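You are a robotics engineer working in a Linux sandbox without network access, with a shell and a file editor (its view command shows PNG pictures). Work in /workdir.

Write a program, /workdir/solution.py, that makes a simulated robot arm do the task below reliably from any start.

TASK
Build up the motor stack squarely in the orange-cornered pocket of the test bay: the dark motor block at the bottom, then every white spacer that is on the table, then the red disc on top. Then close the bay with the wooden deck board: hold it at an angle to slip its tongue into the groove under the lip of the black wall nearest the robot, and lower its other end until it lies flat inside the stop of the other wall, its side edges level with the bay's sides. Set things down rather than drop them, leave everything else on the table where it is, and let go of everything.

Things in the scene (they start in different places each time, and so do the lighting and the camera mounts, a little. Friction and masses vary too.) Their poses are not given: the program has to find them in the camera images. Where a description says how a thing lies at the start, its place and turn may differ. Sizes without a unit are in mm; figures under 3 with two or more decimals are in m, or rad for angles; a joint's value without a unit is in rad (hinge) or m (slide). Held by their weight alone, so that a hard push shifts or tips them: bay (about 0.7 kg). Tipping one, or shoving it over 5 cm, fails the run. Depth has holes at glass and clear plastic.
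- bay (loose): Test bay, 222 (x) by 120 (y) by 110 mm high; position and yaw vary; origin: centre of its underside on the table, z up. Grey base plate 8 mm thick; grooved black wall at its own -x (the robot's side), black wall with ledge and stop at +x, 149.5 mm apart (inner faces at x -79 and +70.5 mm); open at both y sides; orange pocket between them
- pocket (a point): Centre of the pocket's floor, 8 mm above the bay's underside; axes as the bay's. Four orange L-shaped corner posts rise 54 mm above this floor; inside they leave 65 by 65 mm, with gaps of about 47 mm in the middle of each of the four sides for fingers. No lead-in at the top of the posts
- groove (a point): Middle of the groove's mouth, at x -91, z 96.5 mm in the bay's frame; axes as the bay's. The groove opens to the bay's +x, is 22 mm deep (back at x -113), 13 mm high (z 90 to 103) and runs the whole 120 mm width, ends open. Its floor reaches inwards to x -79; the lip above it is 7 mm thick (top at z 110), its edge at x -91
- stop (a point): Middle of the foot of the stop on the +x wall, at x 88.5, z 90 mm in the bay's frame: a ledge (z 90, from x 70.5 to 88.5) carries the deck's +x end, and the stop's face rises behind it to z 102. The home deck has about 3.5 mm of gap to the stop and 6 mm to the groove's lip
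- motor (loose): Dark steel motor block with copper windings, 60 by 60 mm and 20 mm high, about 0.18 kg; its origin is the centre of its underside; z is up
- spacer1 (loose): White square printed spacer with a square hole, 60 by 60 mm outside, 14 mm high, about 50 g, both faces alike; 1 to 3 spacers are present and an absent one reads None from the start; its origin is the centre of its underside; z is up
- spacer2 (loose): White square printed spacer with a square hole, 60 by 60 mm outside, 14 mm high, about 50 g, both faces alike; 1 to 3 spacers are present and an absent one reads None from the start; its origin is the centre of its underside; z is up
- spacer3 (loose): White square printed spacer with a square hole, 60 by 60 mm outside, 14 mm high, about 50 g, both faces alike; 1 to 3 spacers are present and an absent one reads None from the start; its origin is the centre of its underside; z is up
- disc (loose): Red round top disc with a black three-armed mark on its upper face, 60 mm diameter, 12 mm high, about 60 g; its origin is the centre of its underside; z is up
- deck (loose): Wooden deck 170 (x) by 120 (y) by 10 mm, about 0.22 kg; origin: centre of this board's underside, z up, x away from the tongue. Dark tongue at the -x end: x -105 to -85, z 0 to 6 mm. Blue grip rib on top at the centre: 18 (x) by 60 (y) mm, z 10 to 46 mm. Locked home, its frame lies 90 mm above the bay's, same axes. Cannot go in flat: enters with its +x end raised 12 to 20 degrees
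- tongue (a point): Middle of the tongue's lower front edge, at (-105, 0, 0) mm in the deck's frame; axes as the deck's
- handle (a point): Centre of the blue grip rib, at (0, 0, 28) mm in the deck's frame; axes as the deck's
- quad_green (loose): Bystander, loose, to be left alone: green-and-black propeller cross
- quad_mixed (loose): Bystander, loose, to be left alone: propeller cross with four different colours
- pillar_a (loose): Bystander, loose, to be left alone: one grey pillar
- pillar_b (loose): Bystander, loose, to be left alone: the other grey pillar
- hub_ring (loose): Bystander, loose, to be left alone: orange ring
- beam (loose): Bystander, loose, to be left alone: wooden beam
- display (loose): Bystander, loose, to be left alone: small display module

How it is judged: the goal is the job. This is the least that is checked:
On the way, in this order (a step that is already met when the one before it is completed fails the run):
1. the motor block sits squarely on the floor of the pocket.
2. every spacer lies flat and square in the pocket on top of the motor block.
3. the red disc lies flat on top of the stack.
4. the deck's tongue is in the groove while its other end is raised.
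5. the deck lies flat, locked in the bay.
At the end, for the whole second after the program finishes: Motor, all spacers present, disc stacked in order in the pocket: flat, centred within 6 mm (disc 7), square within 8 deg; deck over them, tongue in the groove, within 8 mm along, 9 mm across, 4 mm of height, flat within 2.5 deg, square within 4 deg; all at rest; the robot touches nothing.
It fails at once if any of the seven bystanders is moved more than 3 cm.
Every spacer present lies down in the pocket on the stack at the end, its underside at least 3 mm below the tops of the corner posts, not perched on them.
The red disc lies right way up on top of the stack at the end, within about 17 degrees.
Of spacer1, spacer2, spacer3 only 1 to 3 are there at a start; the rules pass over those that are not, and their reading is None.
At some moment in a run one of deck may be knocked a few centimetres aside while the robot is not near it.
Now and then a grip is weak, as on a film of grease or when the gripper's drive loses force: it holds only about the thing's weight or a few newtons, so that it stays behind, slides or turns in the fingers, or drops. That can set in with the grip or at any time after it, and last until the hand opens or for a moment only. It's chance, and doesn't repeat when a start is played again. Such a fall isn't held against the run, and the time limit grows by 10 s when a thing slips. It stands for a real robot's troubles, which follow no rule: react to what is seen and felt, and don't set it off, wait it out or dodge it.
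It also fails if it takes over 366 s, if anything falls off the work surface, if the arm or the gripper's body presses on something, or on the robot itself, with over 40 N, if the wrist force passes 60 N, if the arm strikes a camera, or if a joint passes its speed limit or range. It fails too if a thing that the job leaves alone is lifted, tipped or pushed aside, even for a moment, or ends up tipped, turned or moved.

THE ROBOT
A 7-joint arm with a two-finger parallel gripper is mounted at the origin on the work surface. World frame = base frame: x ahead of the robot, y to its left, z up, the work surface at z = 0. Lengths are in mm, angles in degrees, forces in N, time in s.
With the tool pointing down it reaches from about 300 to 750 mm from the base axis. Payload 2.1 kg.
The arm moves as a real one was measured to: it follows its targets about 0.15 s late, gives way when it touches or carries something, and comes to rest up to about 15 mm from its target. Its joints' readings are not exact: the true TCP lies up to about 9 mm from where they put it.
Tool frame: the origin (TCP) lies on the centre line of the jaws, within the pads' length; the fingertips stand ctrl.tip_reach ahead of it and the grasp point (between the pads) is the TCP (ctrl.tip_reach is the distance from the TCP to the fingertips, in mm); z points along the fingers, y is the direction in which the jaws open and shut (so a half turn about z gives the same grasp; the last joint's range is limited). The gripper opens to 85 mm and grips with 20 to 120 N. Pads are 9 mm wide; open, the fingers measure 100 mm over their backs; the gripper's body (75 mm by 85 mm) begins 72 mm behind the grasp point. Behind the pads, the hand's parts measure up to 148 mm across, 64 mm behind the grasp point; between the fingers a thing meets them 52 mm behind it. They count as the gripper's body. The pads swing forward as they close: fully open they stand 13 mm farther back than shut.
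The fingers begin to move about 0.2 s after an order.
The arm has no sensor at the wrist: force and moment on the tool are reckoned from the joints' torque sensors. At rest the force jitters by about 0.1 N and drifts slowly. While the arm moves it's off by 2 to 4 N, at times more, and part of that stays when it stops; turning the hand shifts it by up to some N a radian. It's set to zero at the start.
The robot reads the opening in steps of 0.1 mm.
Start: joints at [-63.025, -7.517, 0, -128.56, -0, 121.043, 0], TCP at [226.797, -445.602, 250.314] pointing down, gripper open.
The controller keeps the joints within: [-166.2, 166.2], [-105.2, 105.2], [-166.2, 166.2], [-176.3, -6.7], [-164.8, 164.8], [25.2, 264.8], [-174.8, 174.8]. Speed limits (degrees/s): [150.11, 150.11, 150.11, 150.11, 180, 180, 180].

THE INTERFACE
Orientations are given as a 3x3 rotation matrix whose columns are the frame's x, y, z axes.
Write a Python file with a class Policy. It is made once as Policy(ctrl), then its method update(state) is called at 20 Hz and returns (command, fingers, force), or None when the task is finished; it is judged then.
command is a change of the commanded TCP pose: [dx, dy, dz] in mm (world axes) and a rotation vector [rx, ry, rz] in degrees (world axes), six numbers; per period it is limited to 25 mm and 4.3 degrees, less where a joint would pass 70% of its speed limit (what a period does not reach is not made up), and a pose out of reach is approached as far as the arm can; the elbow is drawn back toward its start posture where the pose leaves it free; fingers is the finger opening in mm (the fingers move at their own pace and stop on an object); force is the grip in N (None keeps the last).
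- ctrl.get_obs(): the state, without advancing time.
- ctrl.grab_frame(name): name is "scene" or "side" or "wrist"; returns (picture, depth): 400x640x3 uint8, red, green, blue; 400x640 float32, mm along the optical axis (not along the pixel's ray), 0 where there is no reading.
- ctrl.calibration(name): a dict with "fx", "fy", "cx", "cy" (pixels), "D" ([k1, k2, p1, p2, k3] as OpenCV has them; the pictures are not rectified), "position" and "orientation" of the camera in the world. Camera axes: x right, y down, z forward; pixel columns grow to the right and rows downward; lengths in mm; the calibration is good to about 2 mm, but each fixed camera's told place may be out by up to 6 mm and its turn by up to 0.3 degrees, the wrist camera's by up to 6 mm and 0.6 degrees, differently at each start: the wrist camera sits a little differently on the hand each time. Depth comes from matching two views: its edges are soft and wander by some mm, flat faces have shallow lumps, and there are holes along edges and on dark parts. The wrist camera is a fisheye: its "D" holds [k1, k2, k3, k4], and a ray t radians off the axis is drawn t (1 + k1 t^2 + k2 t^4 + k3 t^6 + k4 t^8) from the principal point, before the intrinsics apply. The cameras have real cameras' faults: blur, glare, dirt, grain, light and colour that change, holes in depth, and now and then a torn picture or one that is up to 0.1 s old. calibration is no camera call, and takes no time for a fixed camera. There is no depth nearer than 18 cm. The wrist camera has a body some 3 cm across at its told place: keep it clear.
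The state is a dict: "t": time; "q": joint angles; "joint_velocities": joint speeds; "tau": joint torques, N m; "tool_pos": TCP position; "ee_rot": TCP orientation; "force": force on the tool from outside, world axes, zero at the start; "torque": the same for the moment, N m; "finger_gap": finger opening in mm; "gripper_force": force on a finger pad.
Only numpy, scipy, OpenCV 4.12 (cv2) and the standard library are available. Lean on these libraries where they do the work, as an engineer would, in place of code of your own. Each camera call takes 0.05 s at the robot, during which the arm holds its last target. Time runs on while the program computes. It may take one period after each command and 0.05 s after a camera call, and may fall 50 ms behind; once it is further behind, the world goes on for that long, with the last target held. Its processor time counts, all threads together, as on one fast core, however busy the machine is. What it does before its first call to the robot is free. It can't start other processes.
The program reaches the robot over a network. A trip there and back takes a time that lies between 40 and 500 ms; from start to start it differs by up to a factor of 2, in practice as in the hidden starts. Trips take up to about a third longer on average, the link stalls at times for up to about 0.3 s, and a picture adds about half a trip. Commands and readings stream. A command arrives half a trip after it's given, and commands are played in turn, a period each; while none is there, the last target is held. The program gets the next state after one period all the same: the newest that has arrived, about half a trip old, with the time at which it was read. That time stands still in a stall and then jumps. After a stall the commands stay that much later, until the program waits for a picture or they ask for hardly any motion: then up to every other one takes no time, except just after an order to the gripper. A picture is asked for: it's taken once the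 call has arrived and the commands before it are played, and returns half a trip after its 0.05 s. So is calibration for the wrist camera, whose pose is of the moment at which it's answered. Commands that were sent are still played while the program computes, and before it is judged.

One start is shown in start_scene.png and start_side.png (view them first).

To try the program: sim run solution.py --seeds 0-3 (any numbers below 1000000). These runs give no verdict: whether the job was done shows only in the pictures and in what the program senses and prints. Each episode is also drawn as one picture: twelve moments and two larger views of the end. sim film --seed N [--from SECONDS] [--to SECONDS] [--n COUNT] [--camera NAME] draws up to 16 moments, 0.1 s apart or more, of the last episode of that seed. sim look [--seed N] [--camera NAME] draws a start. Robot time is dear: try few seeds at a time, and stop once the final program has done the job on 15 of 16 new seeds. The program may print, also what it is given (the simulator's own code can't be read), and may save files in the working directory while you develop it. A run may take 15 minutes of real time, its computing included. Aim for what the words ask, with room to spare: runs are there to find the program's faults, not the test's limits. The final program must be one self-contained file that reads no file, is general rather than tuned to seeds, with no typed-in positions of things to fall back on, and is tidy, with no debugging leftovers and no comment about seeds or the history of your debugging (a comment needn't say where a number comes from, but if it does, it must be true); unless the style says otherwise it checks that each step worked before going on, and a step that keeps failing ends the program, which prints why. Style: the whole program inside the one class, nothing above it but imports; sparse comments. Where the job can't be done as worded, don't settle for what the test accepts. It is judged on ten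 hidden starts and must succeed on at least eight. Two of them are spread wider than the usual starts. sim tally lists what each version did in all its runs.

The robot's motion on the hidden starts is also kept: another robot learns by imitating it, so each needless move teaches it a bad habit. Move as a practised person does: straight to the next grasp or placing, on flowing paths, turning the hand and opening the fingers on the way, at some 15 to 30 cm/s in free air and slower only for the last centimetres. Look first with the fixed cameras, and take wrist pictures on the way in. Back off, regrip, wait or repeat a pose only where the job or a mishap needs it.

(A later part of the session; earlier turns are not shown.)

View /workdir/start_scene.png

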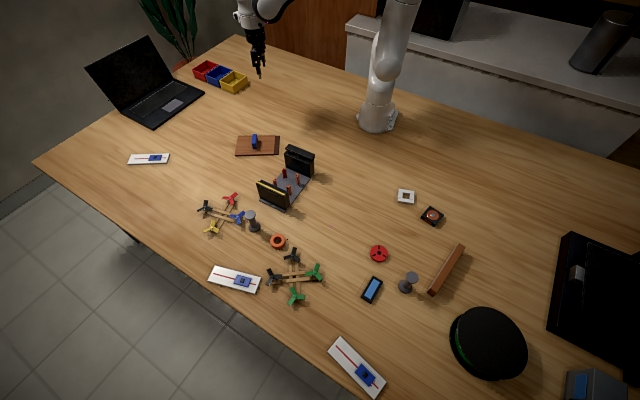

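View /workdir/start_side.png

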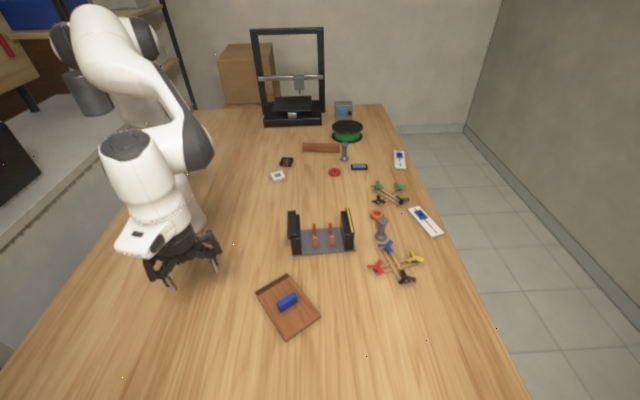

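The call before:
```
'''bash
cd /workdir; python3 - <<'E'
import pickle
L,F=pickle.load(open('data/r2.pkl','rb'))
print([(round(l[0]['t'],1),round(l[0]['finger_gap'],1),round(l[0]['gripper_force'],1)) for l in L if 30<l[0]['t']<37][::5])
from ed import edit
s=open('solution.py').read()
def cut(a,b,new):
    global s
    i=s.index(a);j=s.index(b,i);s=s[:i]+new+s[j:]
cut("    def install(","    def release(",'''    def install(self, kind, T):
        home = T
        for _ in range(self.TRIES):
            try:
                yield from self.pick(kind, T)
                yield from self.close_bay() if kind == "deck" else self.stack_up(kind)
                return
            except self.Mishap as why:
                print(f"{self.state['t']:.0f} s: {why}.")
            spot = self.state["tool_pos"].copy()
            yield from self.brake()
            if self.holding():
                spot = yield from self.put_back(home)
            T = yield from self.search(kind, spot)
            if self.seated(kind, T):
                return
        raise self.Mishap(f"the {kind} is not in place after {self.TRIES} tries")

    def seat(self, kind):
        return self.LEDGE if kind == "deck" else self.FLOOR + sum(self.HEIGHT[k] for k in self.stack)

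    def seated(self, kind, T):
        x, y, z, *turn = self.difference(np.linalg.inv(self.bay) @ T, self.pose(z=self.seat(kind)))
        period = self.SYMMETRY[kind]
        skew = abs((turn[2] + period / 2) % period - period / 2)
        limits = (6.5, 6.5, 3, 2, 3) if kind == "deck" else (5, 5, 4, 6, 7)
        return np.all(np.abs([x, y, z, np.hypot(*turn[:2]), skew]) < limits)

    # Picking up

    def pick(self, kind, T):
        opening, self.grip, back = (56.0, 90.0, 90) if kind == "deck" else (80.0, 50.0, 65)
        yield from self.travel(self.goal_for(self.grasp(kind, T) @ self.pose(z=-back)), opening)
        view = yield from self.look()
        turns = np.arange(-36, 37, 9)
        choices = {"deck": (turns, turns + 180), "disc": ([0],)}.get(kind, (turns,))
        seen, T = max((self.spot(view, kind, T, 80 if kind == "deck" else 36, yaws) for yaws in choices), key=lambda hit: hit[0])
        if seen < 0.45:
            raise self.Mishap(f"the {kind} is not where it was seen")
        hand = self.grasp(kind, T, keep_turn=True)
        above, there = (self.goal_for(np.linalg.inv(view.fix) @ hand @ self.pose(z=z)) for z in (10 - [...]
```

```text
[(30.0, 80.0, 0.0), (30.3, 80.0, 0.0), (30.5, 58.2, 34.4), (30.8, 58.4, 30.0), (31.0, 59.3, 12.8), (31.3, 59.3, 12.7), (31.5, 59.3, 12.7), (31.8, 59.3, 12.7), (32.0, 59.3, 12.7), (32.3, 59.3, 12.7), (32.5, 59.3, 12.7), (32.8, 59.3, 12.7), (33.0, 59.3, 12.7), (33.7, 59.3, 12.7), (34.0, 59.3, 12.7), (34.2, 59.3, 12.7), (34.5, 59.3, 12.7), (34.7, 59.3, 12.7), (35.0, 59.3, 12.7), (35.2, 59.3, 12.7), (35.5, 59.3, 12.7), (35.7, 59.3, 12.7), (36.0, 59.5, 11.7), (36.2, 57.4, 57.4), (36.5, 57.4, 54.9)]
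seed 2: stopped at 140.64 s: the program stopped with an error, or used up its computing time (140.64 s, 3.86 s of it while the program computed)
  peaks (forces smoothed over 0.04 s; joint_speed as a share of its limit): {'wrist_N': 15.79, 'joint_speed': 0.38}
  printed:
      6.2 motor  q0.75 d [-0.1  0.5 -0.  -1.4  0.  -0. ] bay [-225.2  240.3   -0.1   26.5   -0.    -0. ]
     10.5 bay    q0.70 d [ 7.  -5.2 -0.  -1.4 -0.   0. ]
     10.5 motor  q0.91 d [-0.2  1.  -0.  -0.   0.  -0. ] hand [ -0.2   1.  -19.5  -0.    0.   -0. ] gap 57.4
     11.7   lower 52.8
    The motor caught 53 mm above its seat; lining up again.
     12.9 bay    q0.74 d [-0.3 -0.1 -0.   0.1  0.   0. ]
     12.9 motor  q0.89 d [-0.4 -0.  -0.  -0.   0.  -0. ] hand [ -0.6   0.9 -18.4  -0.1   0.   -0. ] gap 57.4
     15.3   lower 1.4
     16.1 motor  q0.70 d [ 0.3  0.6  0.   0.8 -0.  -0. ] bay [ 0.3  0.6  8.   0.8 -0.  -0. ]
     18.3 spacer q1.00 d [-1.1 -1.   0.  -0.1 -0.   0. ] bay [ 16.3 221.    0.   60.   -0.   -0. ]
     22.3 bay    q0.49 d [-0.7 -4.9  0.2 -0.6 -0.   0. ]
     22.3 spacer q0.70 d [ 0.4  2.7  0.  -0.   0.  -0. ] hand [ -2.7   1.3 -17.5  90.    0.   -0. ] gap 57.1
     23.6   lower 32.7
    The spacer caught 33 mm above its seat; lining up again.
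     24.9 bay    q0.44 d [ 0.1 -0.7  0.1  0.2 -0.   0. ]
     24.9 spacer q0.70 d [-0.4  0.5  0.  -0.   0.  -0. ] hand [ -3.2   0.9 -16.2  89.9   0.   -0. ] gap 57.1
     26.1   lower 33.8
    The spacer caught 34 mm above its seat; lining up again.
     27.3 bay    q0.48 d [0.  0.1 0.1 0.1 0.  0. ]
     27.3 spacer q0.72 d [ 0.   0.1  0.  -0.   0.  -0. ] hand [ -3.2   1.  -16.   89.9   0.   -0. ] gap 57.1
     28.5   lower 33.9
    The spacer caught 34 mm above its seat; lining up again.
     29.7 bay    q0.49 d [-0.1  0.3  0.1  0.   0.   0. ]
     29.7 spacer q0.70 d [-0.1  0.1  0.  -0.   0.  -0. ] hand [ -3.3   0.8 -15.9  89.9   0.   -0. ] gap 57.1
     30.9   lower 33.8
    The spacer caught 34 mm above its seat; lining up again.
     32.1 bay    q0.47 d [ 0.1 -0.   0.1  0.   0.   0. ]
     32.1 spacer q0.70 d [-0.2  0.1  0.  -0.   0.  -0. ] hand [ -3.4   0.7 -15.7  89.8   0.   -0. ] gap 57.1
     33.4   lower 33.5
    The spacer caught 34 mm above its seat; lining up again.
     34.7 bay    q0.48 d [-0.   0.1  0.1 -0.   0.   0. ]
     34.7 spacer q0.72 d [-0.2  0.2  0.  -0.   0.  -0. ] hand [ -3.5   0.4 -15.3  89.8   0.1  -0. ] gap 57.1
     35.9   lower 34.4
    The spacer caught 34 mm above its seat; lining up again.
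    36 s: the spacer does not go into the pocket.
     39.5   lower 5.0
     41.9 spacer q0.58 d [-2.  -4.8  0.   0.5 -0.   0. ] bay [ 7.5 -2.7 28.  81.5 -0.   0. ]
     41.9 spacer q1.00 d [-0.7  1.2  0.   3.9 -0.   0. ] bay [  6.1 231.9  -1.   59.4   0.   -0. ]
     41.9 spacer q1.00 d [-1.5  0.8  0.   4.1 -0.1  0. ] bay [  6.1 231.9  -1.4  59.6   0.4   0.7]
     41.9 spacer q1.00 d [-1.2 -1.  -0.   3.8 -0.1  0.2] bay [  6.4 231.6   0.   59.3   0.6  -3.3]
     41.9 spacer q0.38 d [ 0.7  2.8  0.  -4.5  0.2 -0. ] bay [104.5 368.7  -0.3   6.   -5.2   0.2]
     43.2 spacer q1.00 d [ 0.3  0.2  0.   0.3 -0.   0. ] bay [  6.1 232.3  -1.   59.7   0.   -0. ]
     47.1 bay    q0.45 d [-0.1  0.6  0.1 -0.2  0.   0. ]
     47.1 spacer q0.70 d [ 0.5  2.5  0.   0.   0.  -0. ] hand [ -2.5   1.  -17.5  90.    0.   -0. ] gap 57.0
     48.4   lower 33.1
    The spacer caught 33 mm above its seat; lining up again.
     49.5 bay    q0.48 d [-0.  -0.4  0.1  0.1  0.   0. ]
     49.5 spacer q0.75 d [-2.6  0.4  0.   0.1  0.  -0. ] hand [ -2.8  -1.6 -16.5  90.1   0.   -0. ] gap 57.0
     50.8   lower 34.0
    The spacer caught 34 mm above its seat; lining up again.
     52.0 bay    q0.49 d [0.  0.  0.1 0.  0.  0. ]
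     52.0 spacer q0.75 d [-0.2  0.1  0.   0.1  0.  -0. ] hand [ -2.9  -1.8 -16.5  90.2   0.   -0. ] gap 57.0
     53.2   lower 34.1
    The spacer caught 34 mm above its seat; lining up again.
     54.4 bay    q0.51 d [0.  0.1 0.1 0.1 0.  0. ]
     54.4 spacer q0.75 d [ 0.  -0.1  0.   0.   0.  -0. ] hand [ -2.8  -1.8 -16.6  90.2   0.1  -0. ] gap 57.0
     55.7   lower 33.4
    The spacer caught 33 mm above its seat; lining up again.
     56.9 bay    q0.50 d [-0.   0.1  0.1 -0.1  0.   0. ]
     56.9 spacer q0.75 d [-0.1  0.2  0.   0.   0.  -0. ] hand [ -3.   -1.8 -16.   90.2   0.1  -0. ] gap 57.0
     58.1   lower 33.9
    The spacer caught 34 mm above its seat; lining up again.
     59.3 bay    q0.50 d [-0.   0.1  0.1  0.1  0.   0. ]
     59.3 spacer q0.75 d [ 0.1  0.  -0.  -0.   0.  -0. ] hand [ -3.1  -1.8 -15.9  90.2   0.1  -0. ] gap 57.0
     60.5   lower 34.4
    The spacer caught 34 mm above its seat; lining up again.
    61 s: the spacer does not go into the pocket.
     64.1   lower 6.2
     66.5 spacer q0.44 d [-2.7 -5.2  0.   0.4 -0.   0. ] bay [ 7.7 -3.5 28.  81.4 -0.   0. ]
     66.5 spacer q1.00 d [-0.6  0.4  0.  -3.6 -0.   0. ] bay [  8.1 233.   -1.8  60.9   0.1  -0.1]
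     66.5 spacer q1.00 d [ 0.3  0.3  0.  -3.7 -0.1 -0. ] bay [  8.2 232.9  -2.4  60.8   0.7   0.4]
     66.5 spacer q1.00 d [-0.4  1.8  0.  -3.6 -0.  -0. ] bay [  8.3 233.   -2.5  60.9  -0.2   0.6]
     66.5 spacer q0.46 d [ 0.3  4.8  0.  -2.8  0.  -0.1] bay [104.1 371.6  -2.    7.6  -0.6   4.1]
     67.8 spacer q1.00 d [ 0.1  0.5 -0.  -0.  -0.   0. ] bay [  7.8 233.3  -1.8  60.9   0.1  -0.1]
     71.7 bay    q0.49 d [ 0.   0.5  0.1 -0.1  0.   0. ]
     71.7 spacer q0.74 d [ 0.3  2.6  0.   0.   0.  -0. ] hand [ -2.6  -1.5 -17.5  90.    0.   -0. ] gap 57.0
     73.0   lower 32.6
    The spacer caught 33 mm above its seat; lining up again.
     74.2 bay    q0.48 d [ 0.1 -0.4  0.1  0.   0.   0. ]
     74.2 spacer q0.76 d [ 0.7  0.5  0.   0.   0.  -0. ] hand [ -3.   -0.8 -16.1  90.    0.   -0. ] gap 57.0
     75.4   lower 33.6
    The spacer caught 34 mm above its seat; lining up again.
     76.6 bay    q0.50 d [-0.   0.   0.1  0.   0.   0. ]
     76.6 spacer q0.75 d [-0.8  0.2  0.  -0.   0.  -0. ] hand [ -3.2  -1.6 -15.7  90.    0.   -0. ] gap 57.0
     77.9   lower 34.5
    The spacer caught 35 mm above its seat; lining up again.
     79.0 bay    q0.52 d [0.  0.  0.1 0.  0.  0. ]
     79.0 spacer q0.75 d [-0.2 -0.2  0.   0.   0.  -0. ] hand [ -3.   -1.8 -16.3  90.    0.   -0. ] gap 57.0
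     80.3   lower 33.4
    The spacer caught 33 mm above its seat; lining up again.
     81.5 bay    q0.52 d [0.1 0.3 0.1 0.  0.  0. ]
     81.5 spacer q0.75 d [ 0.1  0.2 -0.  -0.   0.  -0. ] hand [ -3.3  -1.7 -15.7  90.    0.1  -0. ] gap 57.0
     82.7   lower 33.8
    The spacer caught 34 mm above its seat; lining up again.
     83.9 bay    q0.52 d [-0.2  0.   0.1 -0.   0.   0. ]
     83.9 spacer q0.73 d [ 0.2  0.1 -0.   0.   0.  -0. ] hand [ -3.3  -1.6 -15.4  90.    0.1  -0. ] gap 57.0
     85.2   lower 34.6
    The spacer caught 35 mm above its seat; lining up again.
    85 s: the spacer does not go into the pocket.
     88.8   lower 6.3
     91.1 spacer q0.38 d [-1.9 -3.5  0.   1.6 -0.   0. ] bay [ 6.2 -2.4 28.  82.6 -0.   0. ]
     91.1 spacer q1.00 d [-0.6  0.3  0.   4.6 -0.   0. ] bay [  8.1 232.3  -2.4  60.    0.1  -0.1]
     91.1 spacer q1.00 d [-0.5  1.6  0.   4.3 -0.1  0. ] bay [  8.2 232.2  -2.8  59.8   0.7  -0.9]
     91.1 spacer q0.95 d [-2.   0.7  0.   2.8 -0.4 -0. ] bay [  8.1 230.6  -7.   58.3  10.6   0.2]
     91.1 spacer q0.48 d [ 0.2  4.6  0.  -3.8  0.1 -0.1] bay [105.1 370.2  -4.4   6.6  -0.6   0.2]
     92.5 spacer q1.00 d [ 0.   0.6 -0.   0.2 -0.   0. ] bay [  7.6 232.7  -2.4  60.2   0.1  -0.1]
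     96.3 bay    q0.51 d [ 0.2  0.5  0.1 -0.1  0.   0. ]
     96.3 spacer q0.75 d [-0.2  2.2 -0.   0.   0.  -0. ] hand [ -2.2  -1.8 -17.5  90.    0.   -0. ] gap 57.0
     97.6   lower 32.4
    The spacer caught 32 mm above its seat; lining up again.
     98.8 bay    q0.51 d [ 0.2 -0.3  0.1  0.1  0.   0. ]
     98.8 spacer q0.75 d [ 0.   0.8  0.   0.   0.  -0. ] hand [ -3.   -1.8 -15.9  90.    0.   -0. ] gap 57.0
    100.0   lower 34.0
    The spacer caught 34 mm above its seat; lining up again.
    101.2 bay    q0.52 d [0.  0.  0.1 0.1 0.  0. ]
    101.2 spacer q0.75 d [ 0. -0.  0. -0.  0. -0.] hand [ -3.   -1.8 -15.8  90.    0.   -0. ] gap 57.0
    102.4   lower 34.6
    The spacer caught 35 mm above its seat; lining up again.
    103.6 bay    q0.52 d [ 0.  -0.   0.1  0.1  0.   0. ]
    103.6 spacer q0.75 d [-0.  -0.3 -0.   0.   0.  -0. ] hand [ -2.7  -1.8 -16.4  90.1   0.   -0. ] gap 57.0
    104.9   lower 33.0
    The spacer caught 33 mm above its seat; lining up again.
    106.1 bay    q0.51 d [-0.   0.   0.1 -0.1  0.   0. ]
    106.1 spacer q0.75 d [ 0.1  0.5 -0.  -0.   0.  -0. ] hand [ -3.2  -1.7 -15.5  90.1   0.1  -0. ] gap 57.0
    107.4   lower 33.4
    The spacer caught 33 mm above its seat; lining up again.
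    108.5 bay    q0.52 d [-0.  -0.1  0.1  0.1  0.   0. ]
    108.5 spacer q0.72 d [ 0.   0.2 -0.  -0.   0.  -0. ] hand [ -3.4  -1.7 -14.9  90.1   0.1  -0. ] gap 57.0
    109.8   lower 34.8
    The spacer caught 35 mm above its seat; lining up again.
    110 s: the spacer does not go into the pocket.Traceback (most recent call last):
      File "/workdir/dev.py", line 782, in update
        pickle.dump((s.log,s.fits),open(fn,'wb'))
        ~~~~~~~~~~~^^^^^^^^^^^^^^^^^^^^^^^^^^^^^^
    OSError: [Errno 27] File too large
    
    113.4   lower 6.3
    115.8 spacer q0.47 d [-1.2 -5.9  0.  -0.5 -0.   0. ] bay [ 8.7  0.9 28.  80.5 -0.   0. ]
    115.8 spacer q1.00 d [-0.5  0.2  0.  -4.1 -0.   0. ] bay [  8.2 232.4  -2.9  60.3   0.1  -0.2]
    115.8 spacer q1.00 d [ 0.3 -0.6  0.   4.6  0.   0. ] bay [  8.2 232.3  -3.2  60.    0.3  -0. ]
    115.8 spacer q1.00 d [-2.3  0.3 -0.  -4.   0.   0.1] bay [  8.2 232.6  -2.3  60.5  -1.3  -0.1]
    115.8 spacer q0.45 d [-0.4  3.1  0.  -3.1  0.2 -0. ] bay [104.4 370.1  -4.    7.3  -1.9   1. ]
    117.0 spacer q1.00 d [ 0.   0.5 -0.   0.  -0.   0. ] bay [  7.7 232.7  -2.9  60.4   0.1  -0.2]
    120.9 bay    q0.51 d [ 0.1  0.6  0.1 -0.1  0.   0. ]
    120.9 spacer q0.75 d [ 0.   2.3 -0.   0.   0.  -0. ] hand [ -2.3  -1.6 -17.5  90.    0.   -0. ] gap 57.0
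    122.2   lower 31.8
    The spacer caught 32 mm above its seat; lining up again.
    123.4 bay    q0.52 d [ 0.2 -0.3  0.   0.   0.   0. ]
    123.4 spacer q0.75 d [ 0.  1. -0. -0.  0. -0.] hand [ -3.3  -1.6 -15.3  90.    0.   -0. ] gap 57.0
    124.6   lower 34.2
    The spacer caught 34 mm above its seat; lining up again.
    125.8 bay    q0.52 d [-0.   0.1  0.1  0.1  0.   0. ]
    125.8 spacer q0.75 d [-0.1 -0.1 -0.  -0.   0.  -0. ] hand [ -3.2  -1.7 -15.4  90.    0.   -0. ] gap 57.0
    127.0   lower 34.7
    The spacer caught 35 mm above its seat; lining up again.
    128.4 bay    q0.50 d [ 0.1 -0.1  0.   0.1  0.   0. ]
    128.4 spacer q0.75 d [ 0.1 -0.3  0.  -0.   0.  -0. ] hand [ -3.   -1.6 -16.1  90.    0.   -0. ] gap 57.0
    129.7   lower 33.1
    The spacer caught 33 mm above its seat; lining up again.
    130.9 bay    q0.50 d [ 0.  -0.   0.  -0.1  0.   0. ]
    130.9 spacer q0.71 d [ 0.8  0.4  0.  -0.   0.  -0. ] hand [ -3.4  -0.9 -15.1  90.    0.   -0. ] gap 57.0
    132.1   lower 33.5
    The spacer caught 34 mm above its seat; lining up again.
    133.3 bay    q0.51 d [-0. -0.  0.  0.  0.  0.]
    133.3 spacer q0.79 d [-0.4  0.1  0.   0.   0.  -0. ] hand [ -3.5  -1.3 -14.6  90.    0.1  -0. ] gap 57.0
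    134.6   lower 34.4
    The spacer caught 34 mm above its seat; lining up again.
    135 s: the spacer does not go into the pocket.
    138.2   lower 6.3
    140.6 spacer q0.52 d [-0.8 -5.2  0.  -0.1  0.   0. ] bay [ 8.   1.4 28.  80.9  0.   0. ]
    140.6 spacer q1.00 d [-0.5  0.2  0.   4.4  0.   0. ] bay [  7.6 231.8  -3.2  59.8   0.1  -0.2]
    140.6 spacer q1.00 d [-2.2  0.9  0.  -4.3 -0.  -0. ] bay [  7.5 231.9  -3.6  60.1   0.1   0.6]
    140.6 spacer q1.00 d [ 0.6 -0.7  0.   3.9 -0.3 -0. ] bay [  7.5 231.   -6.1  59.4   6.2   1.3]
    140.6 spacer q0.48 d [ 0.2  4.1  0.  -2.8  0.2 -0.1] bay [103.9 370.2  -4.    7.6  -2.2   2. ]
    Giving up: the spacer is not in place after 5 tries
seed 3: stopped at 149.18 s: the program stopped with an error, or used up its computing time (149.18 s, 3.66 s of it while the program computed)
  peaks (forces smoothed over 0.04 s; joint_speed as a share of its limit): {'wrist_N': 17.48, 'joint_speed': 0.3}
  printed:
      6.4 motor  q0.69 d [ 2.1  1.5 -0.  -4.4  0.   0. ] bay [ 55.8 442.7   0.   -6.6  -0.    0. ]
     11.1 bay    q0.67 d [-2.4 -4.6 -0.  -1.2 -0.  -0. ]
     11.1 motor  q0.72 d [-0.5 -0.  -0.  -0.   0.  -0. ] hand [ -0.5  -0.  -19.5  -0.    0.   -0. ] gap 57.1
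     13.4   lower -0.7
     14.1 motor  q0.50 d [-0.3  0.2 -0.   0.9  0.  -0. ] bay [-0.3  0.2  8.   0.9  0.  -0. ]
     17.5 spacer q1.00 d [-1.2  1.6  0.   4.5 -0.   0. ] bay [-110.1  469.2    0.    64.6   -0.     0. ]
     22.3 bay    q0.50 d [ 2.7  0.3  0.2 -0.1 -0.   0. ]
     22.3 spacer q0.82 d [-0.7  3.7 -0.  -0.   0.  -0. ] hand [ -3.7  -0.8 -17.5  90.    0.   -0. ] gap 56.7
     23.6   lower 32.6
    The spacer caught 33 mm above its seat; lining up again.
     24.7 bay    q0.49 d [ 0.1 -0.7  0.2  0.1 -0.   0. ]
     24.7 spacer q0.69 d [-0.1  0.3  0.  -0.1  0.  -0. ] hand [ -4.   -0.9 -16.1  89.9   0.   -0. ] gap 56.7
     26.0   lower 32.4
    The spacer caught 32 mm above its seat; lining up again.
     27.1 bay    q0.55 d [-0.1  0.2  0.2 -0.1 -0.   0. ]
     27.1 spacer q0.76 d [-0.3  0.5  0.  -0.   0.  -0. ] hand [ -4.5  -1.2 -14.4  89.9   0.   -0. ] gap 56.7
     28.3   lower 33.8
    The spacer caught 34 mm above its seat; lining up again.
     29.4 bay    q0.51 d [ 0.2  0.1  0.2  0.1 -0.   0. ]
     29.4 spacer q0.67 d [-0.2 -0.   0.   0.   0.  -0. ] hand [ -4.5  -1.3 -14.2  89.9   0.   -0. ] gap 56.7
     30.6   lower 33.8
    The spacer caught 34 mm above its seat; lining up again.
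     31.8 bay    q0.53 d [-0.4  0.1  0.1 -0.  -0.   0. ]
     31.8 spacer q0.69 d [-0.1  0.1  0.   0.   0.  -0. ] hand [ -4.5  -1.5 -14.   89.9   0.   -0. ] gap 56.7
     33.0   lower 33.3
    The spacer caught 33 mm above its seat; lining up again.
     34.2 bay    q0.51 d [ 0.3 -0.1  0.1  0.1 -0.   0. ]
     34.2 spacer q0.63 d [-0.1  0.4  0.   0.   0.  -0. ] hand [ -4.9  -1.5 -13.3  90.    0.   -0. ] gap 56.7
     35.4   lower 34.8
    The spacer caught 35 mm above its seat; lining up again.
    35 s: the spacer does not go into the pocket.
     40.3   lower 7.7
     42.6 spacer q0.00 d [ 0.  0.  0. -0.  0. -0.] bay [ 0. -3. 28. 81.  0.  0.]
     42.6 spacer q1.00 d [-0.9  1.   0.  -2.1 -0.  -0. ] bay [-111.2  470.2   -1.2   68.9    0.     0. ]
     42.6 spacer q1.00 d [-1.5  1.7  0.  -2.  -0.   0. ] bay [-111.2  470.1   -1.3   68.9    0.4   -0.6]
< truncated lines 218-410 >
...6  -79.4   -0.2   -0.2]
     68.5 deck   q0.49 d [10.6 -0.6  0.   0.  -0.  -0. ] bay [ -40.6 -475.7   -0.7  100.1    0.2    0.2]
     74.0 bay    q0.73 d [ 3.1 -3.2 -0.   2.5 -0.   0. ]
     74.0 deck   q0.60 d [ 0.4  0.4 -0.2  0.3  0.   0.5] hand [  0.4  -0.9 -35.2 -89.7   0.    0.5] gap 15.3
     76.6   lower -2.9
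     78.3 bay    q0.72 d [-1.3 -1.8  0.  -0.2  0.  -0. ]
     78.3 deck   q0.84 d [-2.1 -4.7 -0.5 -0.2 -0.  -0.2] bay [-0.8 -3.  89.5 -0.1 -0.  -0.2]
    The stack is built and the bay is closed.
seed 5: stopped at 169.32 s: the program stopped with an error, or used up its computing time (169.32 s, 4.53 s of it while the program computed)
  peaks (forces smoothed over 0.04 s; joint_speed as a share of its limit): {'wrist_N': 15.08, 'joint_speed': 0.3}
  printed:
      5.4 motor  q0.80 d [ 0.8  2.7 -0.   2.3  0.  -0. ] bay [-113.1  253.1   -0.    37.9   -0.    -0. ]
      9.2 bay    q0.48 d [ 4.8  0.7  0.1 -1.3 -0.   0. ]
      9.2 motor  q0.92 d [ 0.5  1.6 -0.   0.1  0.   0. ] hand [ -1.6   0.5 -19.5  90.1   0.    0. ] gap 57.5
     10.5   lower 52.7
    The motor caught 53 mm above its seat; lining up again.
     11.6 bay    q0.51 d [ 0.1  0.1  0.1 -0.1 -0.   0. ]
     11.6 motor  q0.91 d [-0.1  0.7 -0.1 -0.   0.   0. ] hand [ -2.2   0.4 -18.3  90.1   0.    0. ] gap 57.5
     12.8   lower 54.0
    The motor caught 54 mm above its seat; lining up again.
     13.9 bay    q0.52 d [ 0.1  0.3  0.1 -0.  -0.   0. ]
     13.9 motor  q0.92 d [-0.  -0.1 -0.1 -0.   0.   0. ] hand [ -2.1   0.4 -18.4  90.1   0.    0. ] gap 57.5
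     15.1   lower 53.8
    The motor caught 54 mm above its seat; lining up again.
     16.2 bay    q0.52 d [ 0.  -0.   0.1  0.  -0.   0. ]
     16.2 motor  q0.91 d [-0.2 -0.1 -0.   0.   0.   0. ] hand [ -2.    0.2 -18.3  90.1   0.    0. ] gap 57.5
     17.4   lower 53.9
    The motor caught 54 mm above its seat; lining up again.
     18.5 bay    q0.51 d [-0.  -0.   0.1  0.  -0.   0. ]
     18.5 motor  q0.93 d [ 0.2  0.2 -0.1 -0.   0.   0. ] hand [ -2.3   0.3 -18.2  90.1   0.    0. ] gap 57.5
     19.8   lower 53.3
    The motor caught 53 mm above its seat; lining up again.
     20.9 bay    q0.53 d [ 0.   0.2  0.1  0.  -0.   0. ]
     20.9 motor  q0.89 d [-0.2  0.2 -0.1 -0.   0.   0. ] hand [ -2.5   0.1 -17.6  90.1   0.1   0. ] gap 57.5
     22.1   lower 54.3
    The motor caught 54 mm above its seat; lining up again.
    22 s: the motor does not go into the pocket.
     26.3   lower 0.8
     28.6 motor  q0.00 d [0. 0. 0. 0. 0. 0.] bay [-3. -3.  8.  0.  0.  0.]
     28.6 motor  q0.69 d [-0.  -0.5  0.   4.1  0.  -0. ] bay [-125.6  238.8   -0.8   46.     0.    -0. ]
     28.6 motor  q0.66 d [-1.4 -0.4  0.  -3.1  0.1 -0.1] bay [-126.   238.7   -0.5   47.8    0.1    0.4]
     29.7 motor  q0.88 d [ 0.3  2.3 -0.   1.4  0.  -0. ] bay [-127.1  240.7   -0.8   47.4    0.    -0. ]
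     33.5 bay    q0.50 d [ 0.   0.3  0.1  0.  -0.   0. ]
     33.5 motor  q0.81 d [ 0.3  1.4 -0.1  0.   0.   0. ] hand [ -1.4   0.4 -19.6  90.    0.    0. ] gap 57.5
     34.8   lower 53.2
    The motor caught 53 mm above its seat; lining up again.
     35.9 bay    q0.52 d [-0.2 -0.3  0.1 -0.1 -0.   0. ]
     35.9 motor  q0.86 d [-0.   0.5 -0.1 -0.   0.   0. ] hand [ -1.9   0.4 -18.8  90.    0.    0. ] gap 57.5
     37.1   lower 54.0
    The motor caught 54 mm above its seat; lining up again.
     38.2 bay    q0.53 d [ 0.1  0.1  0.1  0.1 -0.   0. ]
     38.2 motor  q0.91 d [-0.1 -0.2 -0.1 -0.   0.   0. ] hand [ -1.7   0.3 -18.9  90.    0.    0. ] gap 57.5
     39.4   lower 54.3
    The motor caught 54 mm above its seat; lining up again.
     40.5 bay    q0.53 d [-0.1 -0.1  0.1 -0.1 -0.   0. ]
     40.5 motor  q0.85 d [-0.1 -0.1 -0.1  0.   0.   0. ] hand [ -1.6   0.2 -19.2  90.    0.1   0. ] gap 57.5
     41.8   lower 53.2
    The motor caught 53 mm above its seat; lining up again.
     42.8 bay    q0.54 d [ 0.1  0.2  0.1 -0.  -0.   0. ]
     42.8 motor  q0.82 d [ 0.1  0.3 -0.  -0.   0.   0. ] hand [ -1.8   0.2 -18.5  90.    0.1   0. ] gap 57.5
     45.2   lower 1.1
     45.9 motor  q0.73 d [-0.2  1.6 -0.   0.2 -0.  -0. ] bay [-0.2  1.6  8.   0.2 -0.  -0. ]
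     48.3 spacer q1.00 d [-1.  -1.3  0.   2.5  0.  -0. ] bay [ 54.9 326.   -1.6  19.5   0.1  -0.1]
     52.3 bay    q0.49 d [ 0.8 -0.2  0.1 -0.1 -0.   0. ]
     52.3 spacer q0.70 d [-0.4  2.4  0.  -0.1 -0.  -0. ] hand [ -2.4  -0.1 -17.5  89.9  -0.   -0. ] gap 57.4
     53.6   lower 31.5
    The spacer caught 31 mm above its seat; lining up again.
     54.7 bay    q0.50 d [ 0.1 -0.   0.   0.1 -0.   0. ]
     54.7 spacer q0.73 d [-0.9  0.9  0.  -0.   0.  -0. ] hand [ -3.4  -1.  -15.   89.9  -0.   -0. ] gap 57.4
     55.9   lower 33.9
    The spacer caught 34 mm above its seat; lining up again.
     57.1 bay    q0.49 d [ 0.1  0.2  0.   0.  -0.   0. ]
     57.1 spacer q0.73 d [-0.   0.1  0.  -0.   0.  -0. ] hand [ -3.4  -1.1 -14.9  89.9  -0.   -0. ] gap 57.4
     58.3   lower 34.1
    The spacer caught 34 mm above its seat; lining up again.
     59.4 bay    q0.50 d [-0.  0.  0.  0. -0.  0.]
     59.4 spacer q0.71 d [ 0.2  0.   0.  -0.   0.  -0. ] hand [ -3.4  -0.9 -14.9  89.9   0.   -0. ] gap 57.4
     60.7   lower 33.3
    The spacer caught 33 mm above its seat; lining up again.
     61.8 bay    q0.48 d [ 0.   0.2  0.   0.  -0.   0. ]
     61.8 spacer q0.75 d [-0.2  0.3  0.  -0.   0.  -0. ] hand [ -3.7  -1.1 -14.2  89.9   0.   -0. ] gap 57.4
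     63.0   lower 33.9
    The spacer caught 34 mm above its seat; lining up again.
     64.1 bay    q0.49 d [-0.1  0.   0.  -0.1 -0.   0. ]
     64.1 spacer q0.71 d [-0.  0.  0. -0.  0. -0.] hand [ -3.8  -1.1 -14.2  89.8   0.   -0. ] gap 57.4
     65.3   lower 34.4
    The spacer caught 34 mm above its seat; lining up again.
    65 s: the spacer does not go into the pocket.
     69.4   lower 3.2
     71.7 spacer q0.00 d [ 0. -0. -0.  0.  0.  0.] bay [-3. -3. 28.  0.  0.  0.]
     71.7 spacer q1.00 d [ 0.4  0.9  0.   1.8  0.  -0. ] bay [ 49.1 318.9  -2.   25.8   0.1  -0.1]
     71.7 spacer q1.00 d [-0.6  1.4  0.   1.7  0.1 -0.1] bay [ 49.1 319.   -2.1  25.7   0.    0. ]
     71.7 spacer q1.00 d [ 0.4  0.8  0.   2.1  0.  -0.4] bay [ 49.3 319.7  -4.7  26.   -1.5   4.4]
     72.9 spacer q1.00 d [ 0.2  0.5 -0.   0.3  0.  -0. ] bay [ 49.1 319.5  -2.   26.    0.1  -0.1]
     76.8 bay    q0.50 d [-0.  -0.7  0.  -0.1 -0.   0. ]
     76.8 spacer q0.71 d [ 0.2  1.4  0.  -0.1 -0.  -0. ] hand [ -1.4  -0.9 -17.5  89.9  -0.   -0. ] gap 57.3
     78.1   lower 31.9
    The spacer caught 32 mm above its seat; lining up again.
     79.3 bay    q0.50 d [ 0.   0.7  0.   0.  -0.   0. ]
     79.3 spacer q0.78 d [-0.3  0.7  0.  -0.1 -0.  -0. ] hand [ -2.1  -1.2 -15.4  89.8  -0.   -0. ] gap 57.3
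     80.5   lower 33.2
    The spacer caught 33 mm above its seat; lining up again.
     81.6 bay    q0.47 d [ 0.1  0.   0.  -0.  -0.   0. ]
     81.6 spacer q0.78 d [-0.   0.3  0.  -0.1  0.  -0. ] hand [ -2.4  -1.2 -14.6  89.7  -0.   -0. ] gap 57.3
     82.9   lower 34.7
    The spacer caught 35 mm above its seat; lining up again.
     83.9 bay    q0.51 d [ 0.  -0.2  0.   0.1 -0.   0. ]
     83.9 spacer q0.73 d [-0.  -0.3  0.  -0.1 -0.  -0. ] hand [ -2.2  -1.2 -15.3  89.6  -0.   -0. ] gap 57.3
     85.2   lower 33.3
    The spacer caught 33 mm above its seat; lining up again.
     86.3 bay    q0.49 d [ 0.   0.2  0.  -0.1 -0.   0. ]
     86.3 spacer q0.77 d [ 0.1  0.3  0.  -0.   0.  -0. ] hand [ -2.4  -1.2 -14.6  89.6  -0.   -0. ] gap 57.3
     87.6   lower 33.9
    The spacer caught 34 mm above its seat; lining up again.
     88.7 bay    q0.48 d [ 0.   0.   0.   0.1 -0.   0. ]
     88.7 spacer q0.77 d [ 0.  -0.   0.  -0.1  0.  -0. ] hand [ -2.4  -1.1 -14.6  89.5  -0.   -0. ] gap 57.3
     89.9   lower 34.4
    The spacer caught 34 mm above its seat; lining up again.
    90 s: the spacer does not go into the pocket.
     93.9   lower 4.1
     96.2 spacer q0.00 d [ 0.  0.  0.  0.  0. -0.] bay [-3. -3. 28.  0.  0. -0.]
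     96.2 spacer q1.00 d [ 0.6 -0.7  0.   0.8  0.  -0. ] bay [ 50.8 317.5  -2.2  24.7   0.1  -0.1]
     96.2 spacer q1.00 d [-0.4  0.6  0.   0.7 -0.  -0.1] bay [ 50.8 317.4  -2.6  24.6   1.   -0.4]
     96.2 spacer q1.00 d [-0.  -1.  -0.   0.6 -0.1  0.1] bay [ 50.2 317.3  -0.8  24.4   2.8  -1.3]
     96.2 spacer q0.98 d [ 0.3  1.3  0.   0.5 -0.2 -0.2] bay [ 50.8 316.8  -6.   24.4   4.8   0.4]
     97.4 spacer q1.00 d [ 0.2  0.6 -0.   0.4  0.  -0. ] bay [ 50.7 318.2  -2.2  25.1   0.1  -0.1]
    101.2 bay    q0.53 d [-0.  -0.4  0.  -0.3 -0.   0. ]
    101.2 spacer q0.69 d [ 0.2  1.2  0.  -0.1 -0.  -0. ] hand [ -1.2  -0.9 -17.5  89.9  -0.   -0. ] gap 58.8
    102.6   lower 29.8
    The spacer caught 30 mm above its seat; lining up again.
    103.7 bay    q0.45 d [-0.1  0.1  0.   0.1 -0.   0. ]
    103.7 spacer q0.85 d [ 0.1  1.8 -0.  -0.1 -0.  -0. ] hand [ -3.   -0.8 -13.3  89.8  -0.   -0. ] gap 57.1
    105.0   lower 32.7
    The spacer caught 33 mm above its seat; lining up again.
    106.1 bay    q0.51 d [ 0.2  0.1  0.   0.2 -0.   0. ]
    106.1 spacer q0.77 d [-0.1  0.4  0.  -0.1 -0.  -0. ] hand [ -3.4  -0.9 -12.   89.7  -0.   -0. ] gap 57.1
    107.3   lower 34.9
    The spacer caught 35 mm above its seat; lining up again.
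    108.4 bay    q0.50 d [-0.1  0.1  0.  -0.  -0.   0. ]
    108.4 spacer q0.80 d [ 0.1 -0.2  0.  -0.1 -0.  -0. ] hand [ -3.2  -0.8 -12.9  89.6  -0.   -0. ] gap 57.1
    109.7   lower 33.0
    The spacer caught 33 mm above its seat; lining up again.
    110.8 bay    q0.51 d [-0.  0.  0. -0. -0.  0.]
    110.8 spacer q0.77 d [-0.1  0.3  0.  -0.1 -0.  -0. ]Traceback (most recent call last):
      File "/workdir/dev.py", line 782, in update
        pickle.dump((s.log,s.fits),open(fn,'wb'))
        ~~~~~~~~~~~^^^^^^^^^^^^^^^^^^^^^^^^^^^^^^
    OSError: [Errno 27] File too large
     hand [ -3.4  -1.  -11.8  89.6  -0.   -0. ] gap 57.1
    112.0   lower 33.3
    The spacer caught 33 mm above its seat; lining up again.
    113.1 bay    q0.51 d [ 0.2  0.3  0.   0.  -0.   0. ]
    113.1 spacer q0.80 d [-0.2  0.2  0.  -0.1 -0.  -0. ] hand [ -3.7  -1.1 -11.2  89.5  -0.   -0. ] gap 57.1
    114.3   lower 35.2
    The spacer caught 35 mm above its seat; lining up again.
    114 s: the spacer does not go into the pocket.
    118.3   lower 5.6
    120.6 spacer q0.00 d [ 0.  0.  0. -0.  0. -0.] bay [-3. -3. 28. -0.  0. -0.]
    120.6 spacer q1.00 d [ 0.5 -1.   0.   1.1  0.  -0. ] bay [ 50.2 317.1  -2.5  25.    0.1  -0.1]
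    120.6 spacer q1.00 d [-1.6 -1.1  0.   1.2  0.  -0.1] bay [ 50.3 317.2  -2.6  25.1  -0.3   0. ]
    120.6 spacer q0.98 d [-0.9  1.   0.   0.8 -0.2 -0.1] bay [ 50.  316.3  -5.   24.7   4.8  -0.9]
    121.7 spacer q1.00 d [ 0.2  0.7 -0.   0.3  0.  -0. ] bay [ 50.2 317.8  -2.5  25.3   0.1  -0.1]
    125.6 bay    q0.50 d [-0.1 -0.8  0.  -0.1 -0.   0. ]
    125.6 spacer q0.71 d [ 0.5  1.3  0.  -0.1 -0.  -0. ] hand [ -1.3  -0.6 -17.5  89.9  -0.   -0. ] gap 58.5
    127.0   lower 30.0
    The spacer caught 30 mm above its seat; lining up again.
    128.1 bay    q0.48 d [-0.   0.5  0.   0.  -0.   0. ]
    128.1 spacer q0.75 d [-0.1  1.7 -0.  -0.1 -0.  -0. ] hand [ -3.1  -0.7 -13.5  89.8  -0.   -0. ] gap 57.1
    129.3   lower 32.5
    The spacer caught 33 mm above its seat; lining up again.
    130.4 bay    q0.50 d [ 0.1  0.2  0.   0.1 -0.   0. ]
    130.4 spacer q0.80 d [-0.3  0.5 -0.  -0.1 -0.  -0. ] hand [ -3.6  -1.1 -12.   89.7  -0.   -0. ] gap 57.1
    131.6   lower 35.2
    The spacer caught 35 mm above its seat; lining up again.
    132.7 bay    q0.50 d [-0.  -0.1  0.  -0.1 -0.  -0. ]
    132.7 spacer q0.75 d [ 0.2 -0.4  0.  -0.  -0.  -0. ] hand [ -3.2  -0.9 -13.2  89.7  -0.   -0. ] gap 57.1
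    134.0   lower 32.8
    The spacer caught 33 mm above its seat; lining up again.
    135.0 bay    q0.49 d [ 0.   0.1  0.   0.  -0.   0. ]
    135.0 spacer q0.83 d [-0.1  0.3 -0.  -0.1 -0.  -0. ] hand [ -3.5  -1.  -12.   89.6  -0.   -0. ] gap 57.1
    136.3   lower 33.2
    The spacer caught 33 mm above its seat; lining up again.
    137.4 bay    q0.53 d [ 0.1  0.2 -0.   0.1  0.   0. ]
    137.4 spacer q0.83 d [-0.2  0.3 -0.  -0.1 -0.  -0. ] hand [ -3.8  -1.2 -11.2  89.5  -0.   -0. ] gap 57.1
    138.6   lower 35.3
    The spacer caught 35 mm above its seat; lining up again.
    139 s: the spacer does not go into the pocket.
    142.6   lower 5.9
    144.9 spacer q0.00 d [-0. -0.  0. -0.  0.  0.] bay [-3. -3. 28. -0.  0.  0.]
    144.9 spacer q1.00 d [ 0.4 -1.   0.   1.1  0.  -0. ] bay [ 50.3 316.9  -2.6  25.    0.1  -0.1]
    144.9 spacer q1.00 d [-1.2 -1.3  0.   1.2  0.  -0. ] bay [ 50.4 317.   -2.7  25.1  -0.5  -0.1]
    144.9 spacer q1.00 d [-0.6 -1.   0.   1.1 -0.1 -0.1] bay [ 50.2 316.5  -4.1  25.    2.9  -0.3]
    146.1 spacer q1.00 d [ 0.4  0.6 -0.   0.5  0.  -0. ] bay [ 50.4 317.6  -2.6  25.5   0.1  -0.1]
    149.9 bay    q0.51 d [-0.1 -0.7  0.  -0.1 -0.   0. ]
    149.9 spacer q0.68 d [ 0.2  1.6  0.  -0.1 -0.  -0. ] hand [ -1.6  -1.  -17.5  89.9  -0.   -0. ] gap 57.3
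    151.3   lower 31.8
    The spacer caught 32 mm above its seat; lining up again.
    152.4 bay    q0.47 d [ 0.   0.6  0.   0.  -0.   0. ]
    152.4 spacer q0.75 d [-0.1  0.7  0.  -0.1  0.  -0. ] hand [ -2.3  -1.1 -15.3  89.8  -0.   -0. ] gap 57.3
    153.7   lower 33.3
    The spacer caught 33 mm above its seat; lining up again.
    154.7 bay    q0.48 d [-0.  -0.1  0.  -0.1 -0.  -0. ]
    154.7 spacer q0.78 d [ 0.   0.3 -0.  -0.1  0.  -0. ] hand [ -2.6  -1.1 -14.5  89.8  -0.   -0. ] gap 57.3
    156.0   lower 34.5
    The spacer caught 34 mm above its seat; lining up again.
    157.1 bay    q0.49 d [ 0.1 -0.2  0.   0.1 -0.   0. ]
    157.1 spacer q0.78 d [-0.  -0.2  0.  -0.1  0.  -0. ] hand [ -2.4  -1.1 -15.   89.7  -0.   -0. ] gap 57.3
    158.3   lower 33.4
    The spacer caught 33 mm above its seat; lining up again.
    159.4 bay    q0.47 d [-0.   0.2  0.  -0.  -0.   0. ]
    159.4 spacer q0.80 d [ 0.   0.2  0.  -0.   0.  -0. ] hand [ -2.6  -1.1 -14.4  89.7   0.   -0. ] gap 57.3
    160.7   lower 34.0
    The spacer caught 34 mm above its seat; lining up again.
    161.7 bay    q0.49 d [-0.  0.  0. -0. -0.  0.]
    161.7 spacer q0.77 d [-0.1  0.  -0.  -0.   0.  -0. ] hand [ -2.6  -1.2 -14.4  89.6   0.   -0. ] gap 57.3
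    163.0   lower 34.4
    The spacer caught 34 mm above its seat; lining up again.
    163 s: the spacer does not go into the pocket.
    167.0   lower 4.2
    169.3 spacer q0.00 d [-0. -0. -0. -0.  0.  0.] bay [-3. -3. 28. -0.  0.  0.]
    169.3 spacer q1.00 d [ 0.5 -0.5  0.   1.   0.  -0. ] bay [ 50.3 317.6  -2.8  24.9   0.1  -0.2]
    169.3 spacer q1.00 d [-0.7 -1.5  0.   0.8  0.  -0.1] bay [ 50.4 317.6  -3.   24.7   0.1   0.3]
    169.3 spacer q0.91 d [-0.8  1.5  0.   1.6 -0.  -0.4] bay [ 50.5 319.2  -6.2  25.3  -2.2   7.4]
    Giving up: the spacer is not in place after 5 tries
seed 2 drawn, picture: /workdir/pics/film_27_2.png
seed 3 drawn, picture: /workdir/pics/film_27_3.png
seed 4 drawn, picture: /workdir/pics/film_27_4.png
seed 5 drawn, picture: /workdir/pics/film_27_5.png
4 run
```

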